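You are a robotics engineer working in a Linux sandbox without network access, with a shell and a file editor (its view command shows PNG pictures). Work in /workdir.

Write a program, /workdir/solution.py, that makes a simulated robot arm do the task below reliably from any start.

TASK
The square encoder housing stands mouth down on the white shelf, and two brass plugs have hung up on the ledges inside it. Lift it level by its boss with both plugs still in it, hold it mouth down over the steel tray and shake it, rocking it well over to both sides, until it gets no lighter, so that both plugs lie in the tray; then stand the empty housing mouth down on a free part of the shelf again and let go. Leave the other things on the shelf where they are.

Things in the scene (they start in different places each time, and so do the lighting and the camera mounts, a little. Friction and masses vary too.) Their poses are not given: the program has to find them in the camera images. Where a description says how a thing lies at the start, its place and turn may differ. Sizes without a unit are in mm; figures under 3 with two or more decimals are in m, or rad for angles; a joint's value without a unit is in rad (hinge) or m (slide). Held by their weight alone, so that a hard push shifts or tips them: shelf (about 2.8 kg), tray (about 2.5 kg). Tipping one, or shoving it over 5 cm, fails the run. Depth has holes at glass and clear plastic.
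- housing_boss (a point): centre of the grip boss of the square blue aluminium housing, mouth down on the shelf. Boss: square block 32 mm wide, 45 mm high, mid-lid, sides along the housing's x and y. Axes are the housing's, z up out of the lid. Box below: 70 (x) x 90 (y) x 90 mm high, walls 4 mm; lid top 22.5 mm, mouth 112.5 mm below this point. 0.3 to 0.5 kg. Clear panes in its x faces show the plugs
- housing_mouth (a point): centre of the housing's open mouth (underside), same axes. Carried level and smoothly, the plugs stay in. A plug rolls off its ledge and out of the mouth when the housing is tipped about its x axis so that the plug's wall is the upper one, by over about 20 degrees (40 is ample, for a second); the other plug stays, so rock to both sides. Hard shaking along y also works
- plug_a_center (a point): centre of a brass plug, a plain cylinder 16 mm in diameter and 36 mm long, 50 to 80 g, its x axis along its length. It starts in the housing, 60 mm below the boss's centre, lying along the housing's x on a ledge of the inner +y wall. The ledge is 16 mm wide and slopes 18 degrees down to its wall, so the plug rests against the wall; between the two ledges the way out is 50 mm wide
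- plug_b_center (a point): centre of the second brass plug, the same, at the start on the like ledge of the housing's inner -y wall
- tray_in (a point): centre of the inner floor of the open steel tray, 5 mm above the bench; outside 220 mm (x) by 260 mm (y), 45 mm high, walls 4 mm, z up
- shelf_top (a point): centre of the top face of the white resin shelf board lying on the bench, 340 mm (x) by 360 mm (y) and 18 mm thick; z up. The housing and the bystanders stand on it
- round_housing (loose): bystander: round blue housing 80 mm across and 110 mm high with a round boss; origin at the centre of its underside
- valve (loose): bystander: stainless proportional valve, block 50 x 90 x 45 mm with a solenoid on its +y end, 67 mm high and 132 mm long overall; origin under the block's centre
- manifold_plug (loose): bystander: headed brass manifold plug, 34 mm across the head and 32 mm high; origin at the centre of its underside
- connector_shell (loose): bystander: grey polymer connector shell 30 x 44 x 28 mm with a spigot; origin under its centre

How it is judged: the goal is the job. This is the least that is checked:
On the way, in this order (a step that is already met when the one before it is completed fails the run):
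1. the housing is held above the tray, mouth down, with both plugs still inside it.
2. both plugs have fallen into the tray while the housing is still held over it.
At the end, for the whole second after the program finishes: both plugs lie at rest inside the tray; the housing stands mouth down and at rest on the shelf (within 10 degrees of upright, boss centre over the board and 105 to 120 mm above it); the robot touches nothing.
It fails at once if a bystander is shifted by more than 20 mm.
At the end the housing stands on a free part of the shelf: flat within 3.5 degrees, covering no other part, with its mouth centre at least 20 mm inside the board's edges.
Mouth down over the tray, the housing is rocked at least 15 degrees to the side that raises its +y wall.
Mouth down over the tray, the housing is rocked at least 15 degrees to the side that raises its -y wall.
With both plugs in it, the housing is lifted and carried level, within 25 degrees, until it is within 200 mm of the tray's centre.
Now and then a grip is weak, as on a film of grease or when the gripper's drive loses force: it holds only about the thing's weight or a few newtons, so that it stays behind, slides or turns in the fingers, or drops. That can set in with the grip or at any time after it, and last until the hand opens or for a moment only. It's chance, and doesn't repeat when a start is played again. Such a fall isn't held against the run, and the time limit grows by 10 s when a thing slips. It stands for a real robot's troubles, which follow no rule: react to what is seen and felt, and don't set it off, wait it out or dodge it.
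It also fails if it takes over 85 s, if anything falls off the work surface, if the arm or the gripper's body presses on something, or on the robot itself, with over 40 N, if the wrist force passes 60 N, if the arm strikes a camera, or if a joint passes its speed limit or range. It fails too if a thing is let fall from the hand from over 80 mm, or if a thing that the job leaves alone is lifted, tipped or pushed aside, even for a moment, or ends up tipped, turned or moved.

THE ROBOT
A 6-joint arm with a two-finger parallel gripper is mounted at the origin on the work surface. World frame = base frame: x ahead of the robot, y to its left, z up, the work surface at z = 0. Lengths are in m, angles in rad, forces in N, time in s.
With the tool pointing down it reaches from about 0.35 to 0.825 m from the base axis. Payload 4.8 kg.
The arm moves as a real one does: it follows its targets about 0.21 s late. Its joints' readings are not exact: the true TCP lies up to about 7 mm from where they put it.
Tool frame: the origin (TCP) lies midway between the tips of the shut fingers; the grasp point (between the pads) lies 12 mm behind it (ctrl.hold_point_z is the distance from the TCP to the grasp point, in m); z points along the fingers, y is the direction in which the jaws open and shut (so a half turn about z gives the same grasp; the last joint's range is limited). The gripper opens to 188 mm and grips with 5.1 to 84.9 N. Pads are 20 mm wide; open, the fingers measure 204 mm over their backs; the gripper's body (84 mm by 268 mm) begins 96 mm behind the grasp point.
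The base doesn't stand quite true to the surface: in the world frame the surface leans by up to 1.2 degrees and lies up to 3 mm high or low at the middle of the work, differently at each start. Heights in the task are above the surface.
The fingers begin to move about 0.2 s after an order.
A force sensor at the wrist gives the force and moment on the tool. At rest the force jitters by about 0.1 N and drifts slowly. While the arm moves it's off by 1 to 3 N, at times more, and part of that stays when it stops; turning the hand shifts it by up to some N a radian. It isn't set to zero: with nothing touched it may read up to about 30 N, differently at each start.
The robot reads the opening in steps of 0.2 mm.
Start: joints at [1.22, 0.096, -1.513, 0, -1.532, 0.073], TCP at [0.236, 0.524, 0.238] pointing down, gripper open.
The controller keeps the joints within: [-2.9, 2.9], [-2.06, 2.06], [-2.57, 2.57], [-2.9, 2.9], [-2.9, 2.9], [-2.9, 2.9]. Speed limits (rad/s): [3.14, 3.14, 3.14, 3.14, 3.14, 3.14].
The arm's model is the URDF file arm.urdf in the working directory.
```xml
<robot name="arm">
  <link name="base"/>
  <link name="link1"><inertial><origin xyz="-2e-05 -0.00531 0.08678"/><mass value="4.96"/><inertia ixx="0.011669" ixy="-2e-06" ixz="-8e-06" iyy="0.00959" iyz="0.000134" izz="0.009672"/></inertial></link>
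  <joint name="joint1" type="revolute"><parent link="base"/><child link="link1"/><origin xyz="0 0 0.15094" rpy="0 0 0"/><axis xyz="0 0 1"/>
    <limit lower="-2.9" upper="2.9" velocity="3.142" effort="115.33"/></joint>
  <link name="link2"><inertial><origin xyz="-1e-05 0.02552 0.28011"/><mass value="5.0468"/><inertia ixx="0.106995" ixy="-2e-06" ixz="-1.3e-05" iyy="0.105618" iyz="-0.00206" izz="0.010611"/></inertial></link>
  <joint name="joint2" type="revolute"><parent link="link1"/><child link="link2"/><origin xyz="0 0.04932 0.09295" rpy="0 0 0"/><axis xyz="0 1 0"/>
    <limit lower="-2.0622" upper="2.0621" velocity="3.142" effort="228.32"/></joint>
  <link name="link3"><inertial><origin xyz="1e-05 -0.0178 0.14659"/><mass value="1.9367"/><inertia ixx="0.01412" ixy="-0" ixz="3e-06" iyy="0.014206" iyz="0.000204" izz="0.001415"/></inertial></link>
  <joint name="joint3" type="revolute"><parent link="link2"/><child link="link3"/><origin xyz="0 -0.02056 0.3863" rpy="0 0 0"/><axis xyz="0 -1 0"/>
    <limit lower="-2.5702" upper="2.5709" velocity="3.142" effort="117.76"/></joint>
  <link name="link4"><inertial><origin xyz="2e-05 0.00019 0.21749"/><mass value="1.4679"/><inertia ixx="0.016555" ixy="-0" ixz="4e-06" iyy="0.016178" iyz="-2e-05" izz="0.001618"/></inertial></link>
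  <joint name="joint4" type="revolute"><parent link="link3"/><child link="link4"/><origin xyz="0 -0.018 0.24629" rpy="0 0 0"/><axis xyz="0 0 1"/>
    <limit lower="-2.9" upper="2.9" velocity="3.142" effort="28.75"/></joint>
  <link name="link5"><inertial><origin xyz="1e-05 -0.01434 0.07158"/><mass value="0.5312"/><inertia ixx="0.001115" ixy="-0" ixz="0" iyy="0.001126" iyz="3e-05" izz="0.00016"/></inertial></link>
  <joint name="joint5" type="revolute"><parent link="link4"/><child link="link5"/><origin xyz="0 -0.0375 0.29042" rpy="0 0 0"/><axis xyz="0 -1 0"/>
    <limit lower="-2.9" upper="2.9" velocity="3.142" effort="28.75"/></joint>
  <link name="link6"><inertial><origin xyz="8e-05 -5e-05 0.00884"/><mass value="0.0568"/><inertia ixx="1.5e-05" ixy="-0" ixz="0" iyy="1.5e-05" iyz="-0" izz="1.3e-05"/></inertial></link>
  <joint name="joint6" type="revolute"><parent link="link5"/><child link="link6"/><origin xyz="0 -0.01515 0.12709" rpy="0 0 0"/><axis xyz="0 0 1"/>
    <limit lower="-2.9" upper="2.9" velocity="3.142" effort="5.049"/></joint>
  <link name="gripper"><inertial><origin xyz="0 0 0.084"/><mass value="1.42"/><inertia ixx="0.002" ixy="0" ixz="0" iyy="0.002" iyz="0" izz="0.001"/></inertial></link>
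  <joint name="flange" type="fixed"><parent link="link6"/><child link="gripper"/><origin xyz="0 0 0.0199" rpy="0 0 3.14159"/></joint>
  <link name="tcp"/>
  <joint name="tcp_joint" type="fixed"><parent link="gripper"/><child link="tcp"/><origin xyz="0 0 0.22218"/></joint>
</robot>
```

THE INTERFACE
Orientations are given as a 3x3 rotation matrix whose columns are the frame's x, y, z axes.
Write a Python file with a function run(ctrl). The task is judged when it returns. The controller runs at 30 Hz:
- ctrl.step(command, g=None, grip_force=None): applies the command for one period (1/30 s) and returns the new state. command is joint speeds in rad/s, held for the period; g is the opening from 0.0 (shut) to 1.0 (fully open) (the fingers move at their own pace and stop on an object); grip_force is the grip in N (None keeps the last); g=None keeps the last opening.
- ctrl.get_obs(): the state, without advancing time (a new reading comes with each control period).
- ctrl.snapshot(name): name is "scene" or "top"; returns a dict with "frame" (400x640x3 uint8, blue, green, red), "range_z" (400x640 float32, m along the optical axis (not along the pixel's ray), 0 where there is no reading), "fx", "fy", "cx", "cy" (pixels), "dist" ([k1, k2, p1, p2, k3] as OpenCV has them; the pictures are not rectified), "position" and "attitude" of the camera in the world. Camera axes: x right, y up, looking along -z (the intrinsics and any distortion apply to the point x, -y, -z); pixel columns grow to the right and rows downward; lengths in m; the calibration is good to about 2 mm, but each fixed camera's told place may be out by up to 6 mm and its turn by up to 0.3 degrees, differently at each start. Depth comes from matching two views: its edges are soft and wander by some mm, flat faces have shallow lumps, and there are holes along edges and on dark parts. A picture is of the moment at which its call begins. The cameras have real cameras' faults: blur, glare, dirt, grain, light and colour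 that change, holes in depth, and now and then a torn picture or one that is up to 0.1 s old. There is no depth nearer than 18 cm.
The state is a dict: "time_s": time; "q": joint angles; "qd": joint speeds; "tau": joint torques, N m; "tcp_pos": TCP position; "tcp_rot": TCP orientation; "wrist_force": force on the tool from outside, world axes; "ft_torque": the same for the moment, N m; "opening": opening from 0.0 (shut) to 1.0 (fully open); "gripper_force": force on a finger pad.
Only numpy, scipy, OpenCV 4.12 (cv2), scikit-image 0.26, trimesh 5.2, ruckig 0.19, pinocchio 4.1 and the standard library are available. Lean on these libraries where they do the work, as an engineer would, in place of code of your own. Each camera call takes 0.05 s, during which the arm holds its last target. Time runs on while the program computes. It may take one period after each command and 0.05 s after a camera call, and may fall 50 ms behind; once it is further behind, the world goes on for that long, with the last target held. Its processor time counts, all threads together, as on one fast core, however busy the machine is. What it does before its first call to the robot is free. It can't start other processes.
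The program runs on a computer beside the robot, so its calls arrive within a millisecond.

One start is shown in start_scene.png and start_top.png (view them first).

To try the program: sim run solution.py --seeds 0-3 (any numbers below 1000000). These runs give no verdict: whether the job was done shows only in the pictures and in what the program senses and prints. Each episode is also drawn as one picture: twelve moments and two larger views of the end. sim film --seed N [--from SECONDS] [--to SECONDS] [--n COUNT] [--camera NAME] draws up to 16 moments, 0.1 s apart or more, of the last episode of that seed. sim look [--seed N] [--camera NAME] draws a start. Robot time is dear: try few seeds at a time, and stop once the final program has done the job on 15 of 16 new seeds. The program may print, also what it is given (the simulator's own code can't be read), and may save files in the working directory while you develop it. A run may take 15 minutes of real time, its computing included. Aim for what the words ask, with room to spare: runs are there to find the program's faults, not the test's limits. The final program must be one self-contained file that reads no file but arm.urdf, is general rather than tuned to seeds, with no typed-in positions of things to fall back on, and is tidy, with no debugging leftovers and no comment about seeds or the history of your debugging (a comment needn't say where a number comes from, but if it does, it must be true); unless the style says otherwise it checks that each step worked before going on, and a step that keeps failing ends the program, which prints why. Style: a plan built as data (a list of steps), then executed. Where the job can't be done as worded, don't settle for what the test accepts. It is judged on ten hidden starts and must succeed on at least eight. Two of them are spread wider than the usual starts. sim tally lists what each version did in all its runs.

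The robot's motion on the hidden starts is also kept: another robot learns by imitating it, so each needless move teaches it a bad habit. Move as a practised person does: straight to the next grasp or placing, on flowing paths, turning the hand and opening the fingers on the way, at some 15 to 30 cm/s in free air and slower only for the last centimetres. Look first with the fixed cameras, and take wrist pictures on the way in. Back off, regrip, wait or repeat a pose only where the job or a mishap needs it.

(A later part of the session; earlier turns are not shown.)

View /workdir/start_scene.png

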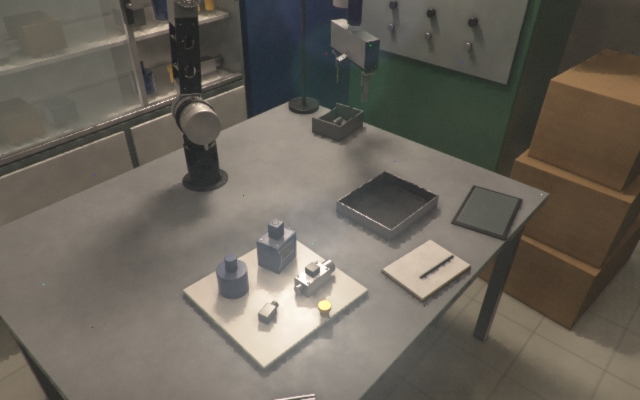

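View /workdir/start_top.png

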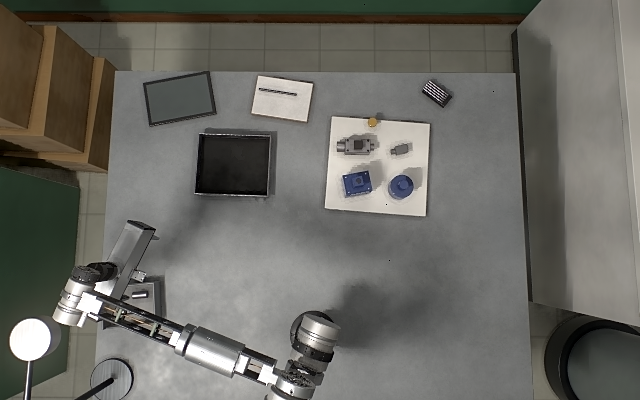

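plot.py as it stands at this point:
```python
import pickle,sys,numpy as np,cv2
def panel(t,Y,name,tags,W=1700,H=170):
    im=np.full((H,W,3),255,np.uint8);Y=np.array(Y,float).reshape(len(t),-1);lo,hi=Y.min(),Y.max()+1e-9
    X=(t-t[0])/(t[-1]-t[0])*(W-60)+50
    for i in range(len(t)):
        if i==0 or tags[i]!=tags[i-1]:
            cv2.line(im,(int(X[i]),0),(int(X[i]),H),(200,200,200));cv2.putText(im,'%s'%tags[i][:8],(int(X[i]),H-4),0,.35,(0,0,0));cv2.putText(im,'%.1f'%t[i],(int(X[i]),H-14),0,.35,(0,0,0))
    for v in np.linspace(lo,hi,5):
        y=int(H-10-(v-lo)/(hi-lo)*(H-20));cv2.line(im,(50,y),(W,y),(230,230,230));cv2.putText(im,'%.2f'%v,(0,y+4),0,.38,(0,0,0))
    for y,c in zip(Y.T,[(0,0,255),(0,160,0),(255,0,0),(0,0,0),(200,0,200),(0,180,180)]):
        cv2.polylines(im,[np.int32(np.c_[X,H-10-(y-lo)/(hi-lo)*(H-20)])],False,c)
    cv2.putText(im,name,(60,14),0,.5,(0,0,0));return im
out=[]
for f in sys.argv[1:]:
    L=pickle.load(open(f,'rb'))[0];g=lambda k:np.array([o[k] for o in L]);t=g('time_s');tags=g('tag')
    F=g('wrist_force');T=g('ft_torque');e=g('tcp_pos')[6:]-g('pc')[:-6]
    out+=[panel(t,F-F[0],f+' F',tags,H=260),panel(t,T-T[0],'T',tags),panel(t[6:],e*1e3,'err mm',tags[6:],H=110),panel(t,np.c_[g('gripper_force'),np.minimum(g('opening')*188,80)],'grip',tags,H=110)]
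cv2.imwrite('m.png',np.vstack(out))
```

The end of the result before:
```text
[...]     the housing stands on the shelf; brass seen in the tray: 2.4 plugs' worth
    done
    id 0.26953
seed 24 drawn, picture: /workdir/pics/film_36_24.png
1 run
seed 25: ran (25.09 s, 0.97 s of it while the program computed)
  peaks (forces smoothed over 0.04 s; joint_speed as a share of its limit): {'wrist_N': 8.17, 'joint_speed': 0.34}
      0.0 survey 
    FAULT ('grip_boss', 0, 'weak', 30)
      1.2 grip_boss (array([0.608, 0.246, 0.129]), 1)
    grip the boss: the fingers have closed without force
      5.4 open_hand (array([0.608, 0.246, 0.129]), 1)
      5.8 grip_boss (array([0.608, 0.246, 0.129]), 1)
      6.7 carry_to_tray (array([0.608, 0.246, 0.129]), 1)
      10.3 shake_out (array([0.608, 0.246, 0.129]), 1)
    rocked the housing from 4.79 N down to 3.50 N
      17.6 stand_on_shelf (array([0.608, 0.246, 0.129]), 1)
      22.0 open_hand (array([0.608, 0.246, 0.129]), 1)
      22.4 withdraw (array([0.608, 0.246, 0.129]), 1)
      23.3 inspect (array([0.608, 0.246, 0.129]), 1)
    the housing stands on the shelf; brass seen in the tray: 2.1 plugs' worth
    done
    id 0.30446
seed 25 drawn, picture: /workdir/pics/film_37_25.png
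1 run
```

```bash
cd /workdir; python plot.py data/log_0.28081.pkl data/log_0.33294.pkl data/log_0.26953.pkl; sim film --seed 20 --from 28 --to 31 --n 12
```

View /workdir/m.png

```text
picture: /workdir/pics/part_1_20.png
```

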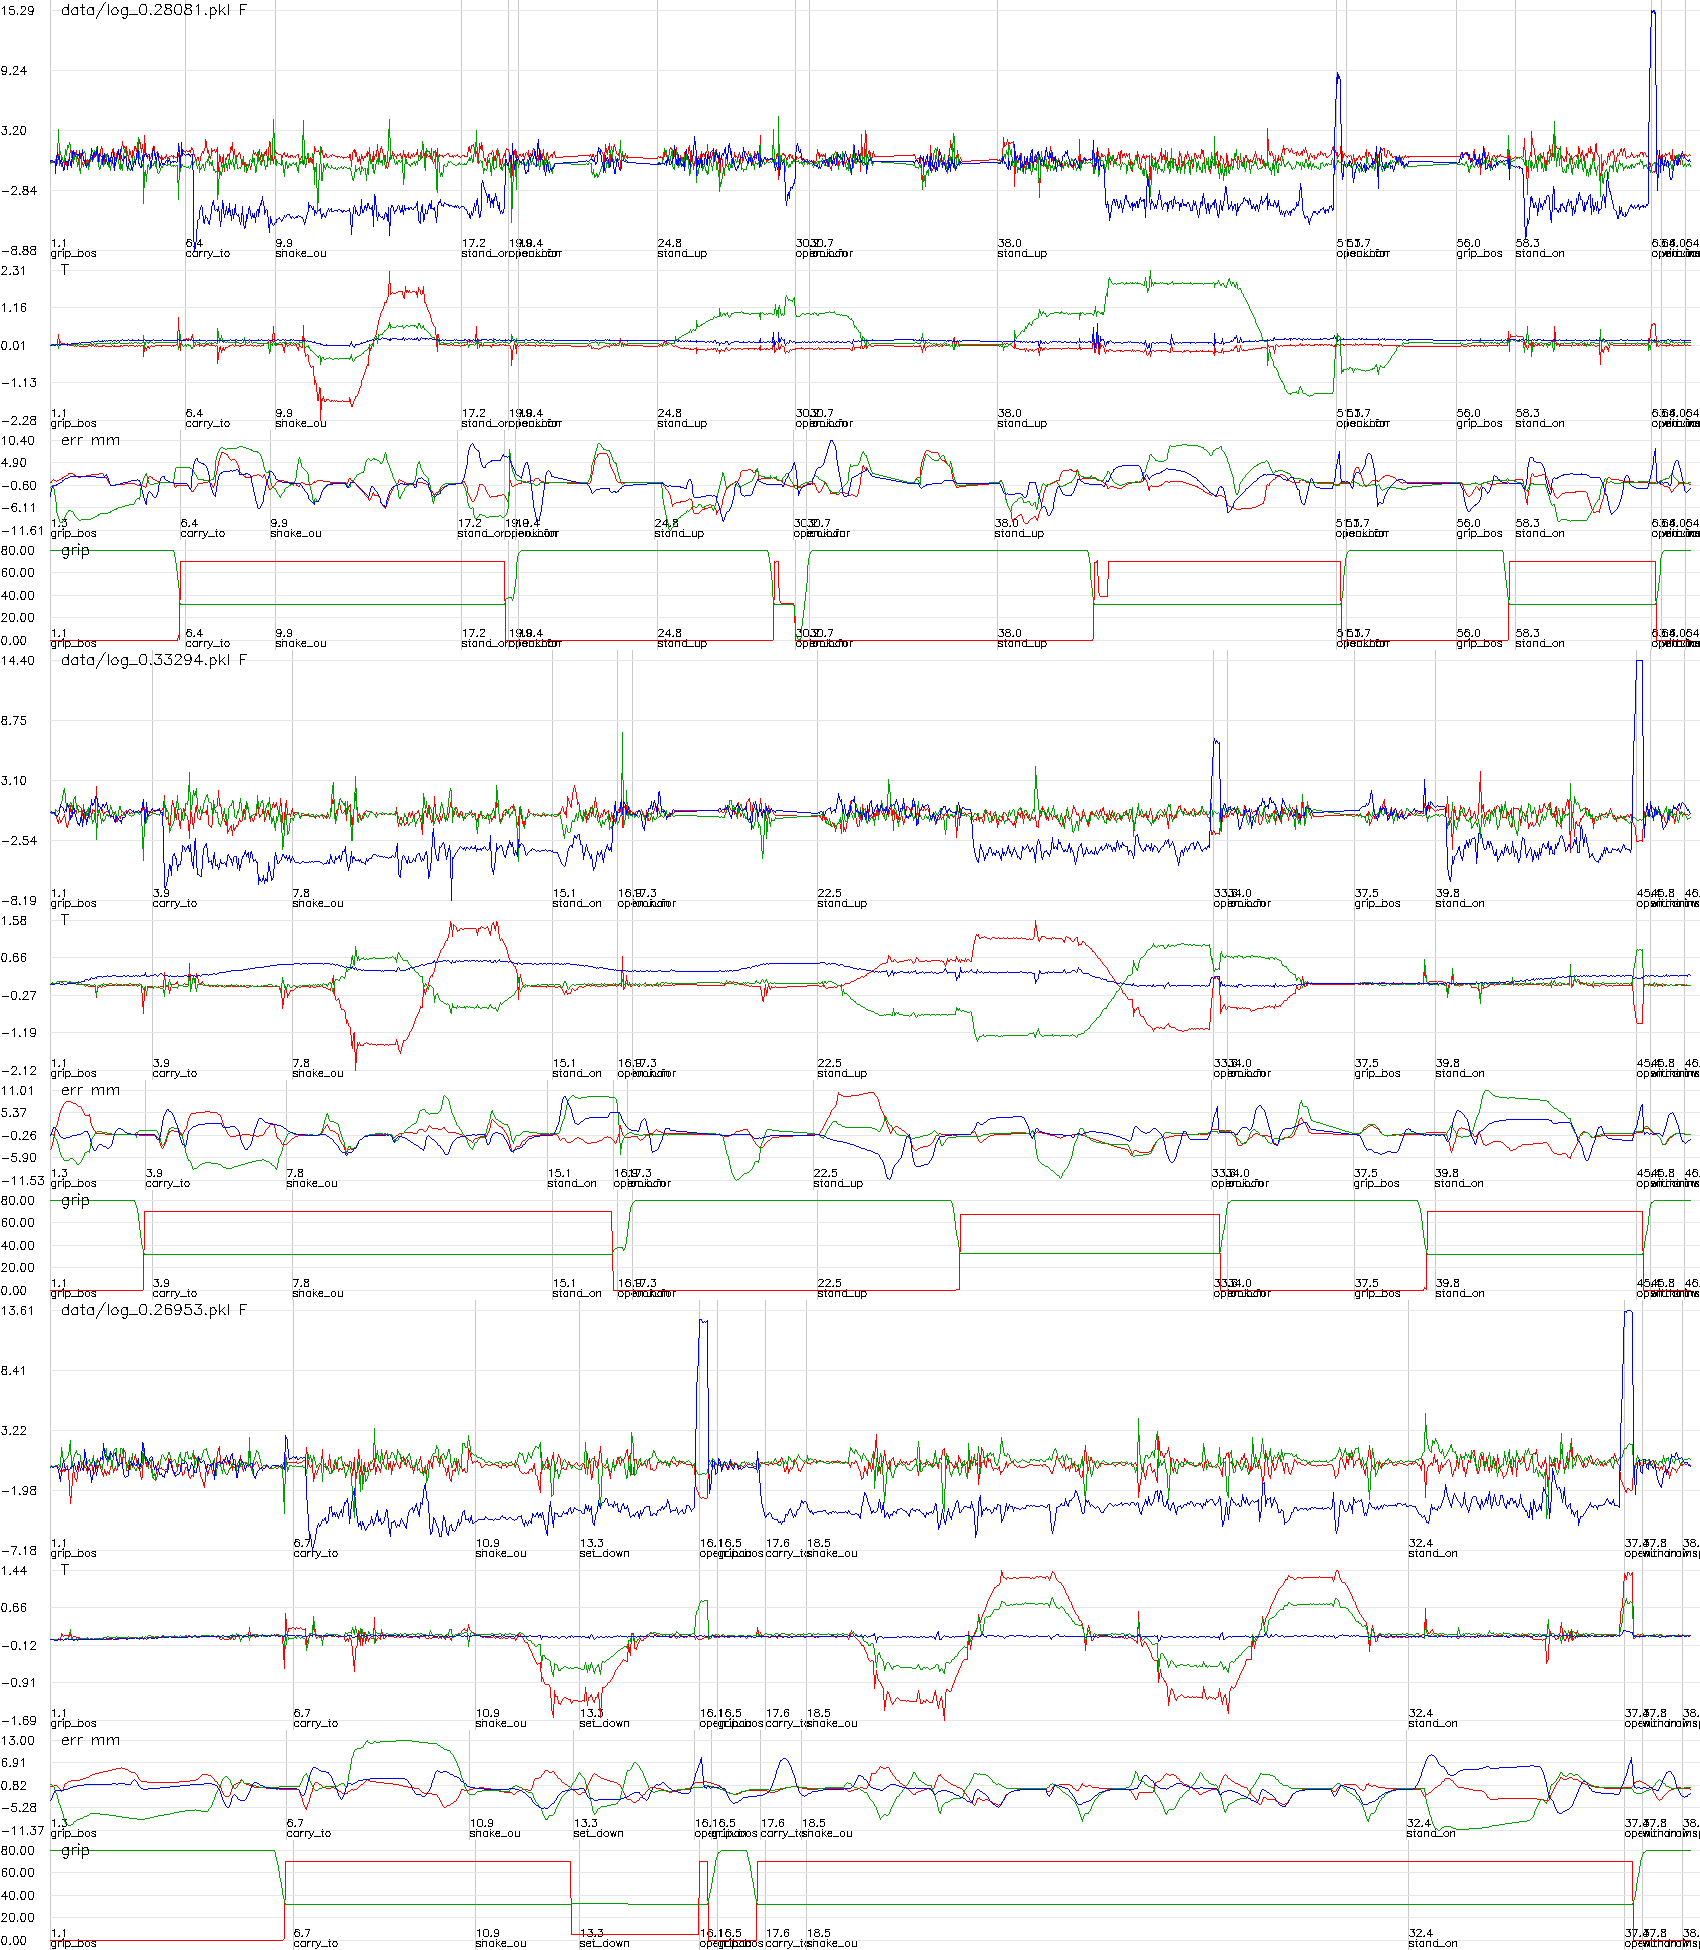

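```bash
cd /workdir; cat > t7.py <<'E'
import pickle,glob,numpy as np
np.set_printoptions(linewidth=200,suppress=True)
for f in sorted(glob.glob('data/log_*')):
    L=pickle.load(open(f,'rb'))[0];g=np.array([o['gripper_force'] for o in L]);k=(g>7)&(g<64)
    print(f[9:16],k.sum(),[(round(L[i]['time_s'],1),round(g[i])) for i in np.flatnonzero(k)][:8])
L=pickle.load(open('data/log_0.28081.pkl','rb'))[0]
for o in L:
    if 29.2<o['time_s']<30.4 or 41.7<o['time_s']<42.6: print(round(o['time_s'],2),round(o['gripper_force'],1),round(o['opening']*188,1),(o['wrist_force']-L[0]['wrist_force']).round(1),o['tcp_pos'].round(4))
E
python t7.py
```

```text
0.24992 29 [(18.3, 20), (18.4, 20), (18.4, 20), (18.4, 20), (18.5, 20), (18.5, 20), (18.5, 20), (18.6, 20)]
0.25874 29 [(17.5, 20), (17.6, 20), (17.6, 20), (17.6, 20), (17.7, 20), (17.7, 20), (17.7, 20), (17.8, 20)]
0.26068 0 []
0.26269 31 [(4.5, 45), (4.5, 38), (4.5, 36), (4.6, 36), (4.6, 36), (17.8, 20), (17.9, 20), (17.9, 20)]
0.26595 29 [(18.2, 20), (18.3, 20), (18.3, 20), (18.4, 20), (18.4, 20), (18.4, 20), (18.4, 20), (18.5, 20)]
0.26953 0 []
0.27065 0 []
0.27980 0 []
0.28021 29 [(19.6, 20), (19.6, 20), (19.7, 20), (19.7, 20), (19.7, 20), (19.8, 20), (19.8, 20), (19.8, 20)]
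0.28081 30 [(29.5, 55), (29.6, 37), (29.6, 33), (29.6, 32), (29.7, 32), (29.7, 32), (29.7, 32), (29.8, 32)]
0.28304 0 []
0.28596 0 []
0.28833 0 []
0.29161 78 [(8.4, 20), (8.4, 20), (8.4, 20), (8.5, 20), (8.5, 20), (8.6, 20), (8.6, 20), (8.6, 20)]
0.29980 0 []
0.30394 29 [(18.1, 20), (18.1, 20), (18.2, 20), (18.2, 20), (18.2, 20), (18.3, 20), (18.3, 20), (18.3, 20)]
0.30446 0 []
0.31390 28 [(19.1, 20), (19.1, 20), (19.2, 20), (19.2, 20), (19.2, 20), (19.3, 20), (19.3, 20), (19.3, 20)]
0.32463 28 [(19.4, 20), (19.4, 20), (19.4, 20), (19.5, 20), (19.5, 20), (19.6, 20), (19.6, 20), (19.6, 20)]
0.33073 29 [(18.3, 20), (18.4, 20), (18.4, 20), (18.4, 20), (18.5, 20), (18.5, 20), (18.5, 20), (18.6, 20)]
0.33199 29 [(18.0, 20), (18.1, 20), (18.1, 20), (18.1, 20), (18.2, 20), (18.2, 20), (18.2, 20), (18.3, 20)]
0.33294 0 []
29.21 0.0 65.1 [0.2 0.  0.4] [ 0.377  -0.5428  0.0327]
29.24 0.0 57.6 [ 0.3 -0.1  0.3] [ 0.377  -0.5428  0.0326]
29.27 0.0 49.9 [ 0.3 -0.   0.4] [ 0.377  -0.5428  0.0326]
29.31 0.0 41.9 [ 0.2 -0.   0.2] [ 0.377  -0.5428  0.0326]
29.34 0.1 34.0 [-0.1  3.3  0.2] [ 0.377  -0.5425  0.0325]
29.38 69.3 31.7 [ 0.6 -0.6 -0.1] [ 0.3772 -0.5429  0.0326]
29.41 69.3 31.7 [-0.3  0.1 -0.9] [ 0.3771 -0.543   0.0325]
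29.44 69.3 31.7 [ 0.7 -0.  -0.2] [ 0.3771 -0.543   0.0325]
29.48 69.3 31.7 [ 0.5 -0.1 -0.8] [ 0.3771 -0.543   0.0325]
29.51 69.3 31.7 [ 1.1  0.1 -0.4] [ 0.377  -0.543   0.0325]
29.54 55.2 31.7 [-1.8  4.5  0.5] [ 0.3769 -0.5426  0.0325]
29.57 36.6 31.7 [ 0.8 -1.  -1.4] [ 0.3768 -0.5434  0.0325]
29.61 33.1 31.9 [-0.3  0.7 -0.4] [ 0.3765 -0.5434  0.0325]
29.64 32.3 31.9 [0.5 0.3 0.4] [ 0.3765 -0.5434  0.0325]
29.68 32.1 31.9 [ 0.8  0.2 -0.3] [ 0.3765 -0.5435  0.0326]
29.71 32.1 31.9 [ 0.8  0.2 -0. ] [ 0.3764 -0.5435  0.0325]
29.74 32.1 31.9 [ 0.6  0.4 -0.2] [ 0.3763 -0.5436  0.0325]
29.77 32.1 31.9 [ 0.7 -0.2 -0.4] [ 0.3763 -0.5436  0.0325]
29.81 32.1 31.9 [ 0.7 -1.  -3.5] [ 0.3761 -0.5434  0.0326]
29.84 32.1 31.9 [ 0.2  0.1 -4.4] [ 0.3757 -0.5429  0.0335]
29.88 32.1 31.9 [ 0.3 -0.1 -3.5] [ 0.3756 -0.5426  0.0356]
29.91 32.1 31.9 [ 0.7 -0.6 -3.1] [ 0.3756 -0.5423  0.0383]
29.94 32.1 31.9 [ 0.3 -0.3 -3.7] [ 0.3755 -0.542   0.0414]
29.98 32.1 31.7 [ 0.7 -0.4 -3.3] [ 0.3753 -0.5418  0.0448]
30.01 32.1 31.7 [ 0.8 -0.4 -2.6] [ 0.3753 -0.542   0.0486]
30.04 32.1 31.7 [ 0.4  0.  -2.6] [ 0.3753 -0.5424  0.0529]
30.07 32.1 31.6 [ 0.7 -0.2 -2.7] [ 0.3753 -0.5429  0.0572]
30.11 32.1 31.2 [ 0.   0.3 -2.2] [ 0.3751 -0.5433  0.0615]
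30.14 30.7 28.6 [ 0.   0.  -2.2] [ 0.375  -0.5437  0.0658]
30.18 0.0 14.6 [ 0.2  0.5 -1.2] [ 0.3749 -0.5442  0.0704]
30.21 0.0 7.1 [-0.2  0.   0.4] [ 0.3751 -0.5447  0.0751]
30.24 0.0 3.6 [0.5 0.  1.5] [ 0.3752 -0.5451  0.0797]
30.27 0.0 1.8 [0.4 0.  1.8] [ 0.3753 -0.5454  0.0836]
30.31 0.0 0.8 [0.4 0.2 1.3] [ 0.3753 -0.5456  0.0867]
30.34 0.0 0.5 [ 0.4 -0.2  1. ] [ 0.3752 -0.5456  0.089 ]
30.38 0.0 0.5 [ 0.5 -0.   1.3] [ 0.3751 -0.5454  0.0905]
41.72 0.0 57.6 [ 0.4 -0.1  0.1] [ 0.3688 -0.5485  0.0328]
41.75 0.0 49.9 [ 0.2 -0.2  0.3] [ 0.3688 -0.5485  0.0328]
41.78 0.0 41.9 [ 0.2 -0.1  0.2] [ 0.3688 -0.5485  0.0327]
41.82 1.3 34.0 [-1.2  1.7  2.2] [ 0.3688 -0.5481  0.0327]
41.85 69.2 31.7 [ 0.5 -1.1 -0.3] [ 0.369  -0.5486  0.0328]
41.88 69.2 31.7 [-0.  -0.6 -0.7] [ 0.369  -0.5487  0.0327]
41.92 69.2 31.7 [ 0.7 -0.2  0.3] [ 0.369  -0.5487  0.0327]
41.95 69.2 31.7 [ 0.9 -0.  -0.3] [ 0.369  -0.5486  0.0327]
41.98 70.6 31.6 [-0.1  1.4  1.4] [ 0.3688 -0.5483  0.0327]
42.02 44.3 31.7 [ 1.1 -1.5 -0.7] [ 0.3688 -0.5489  0.0326]
42.05 39.7 31.7 [ 0.3 -1.2 -0.8] [ 0.3685 -0.5491  0.0327]
42.08 38.7 31.7 [ 0.   0.2 -0. ] [ 0.3684 -0.5491  0.0327]
42.12 38.4 31.7 [ 0.8  0.1 -0.5] [ 0.3683 -0.5491  0.0327]
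42.15 38.3 31.7 [ 0.7  0.1 -0.4] [ 0.3682 -0.5492  0.0327]
42.18 38.3 31.7 [ 0.6  0.1 -0.4] [ 0.3682 -0.5492  0.0327]
42.22 38.3 31.7 [ 0.6  0.  -0.3] [ 0.3681 -0.5493  0.0327]
42.25 38.3 31.7 [ 0.7 -0.5 -1.1] [ 0.368  -0.5493  0.0327]
42.28 38.3 31.7 [ 0.5 -1.  -4.1] [ 0.3678 -0.5491  0.0327]
42.32 38.3 31.7 [-0.3 -0.1 -4.6] [ 0.3674 -0.5486  0.0336]
42.35 38.3 31.7 [ 0.1  0.4 -4. ] [ 0.3673 -0.5482  0.0356]
42.38 70.0 31.6 [ 1.3 -0.8 -4.7] [ 0.3672 -0.5479  0.0382]
42.42 70.0 31.6 [ 0.6  0.2 -4.3] [ 0.3667 -0.5475  0.0407]
42.45 70.0 31.6 [ 0.1  1.  -5.9] [ 0.3663 -0.5471  0.0437]
42.48 70.0 31.6 [-0.3  0.3 -5.5] [ 0.3663 -0.547   0.0474]
42.52 70.0 31.6 [ 0.4  0.4 -4.7] [ 0.3665 -0.5473  0.0517]
42.55 70.0 31.6 [ 0.1  0.6 -4.1] [ 0.3667 -0.5479  0.0563]
42.58 70.0 31.6 [ 0.7 -0.5 -3.8] [ 0.3667 -0.5485  0.0609]
```

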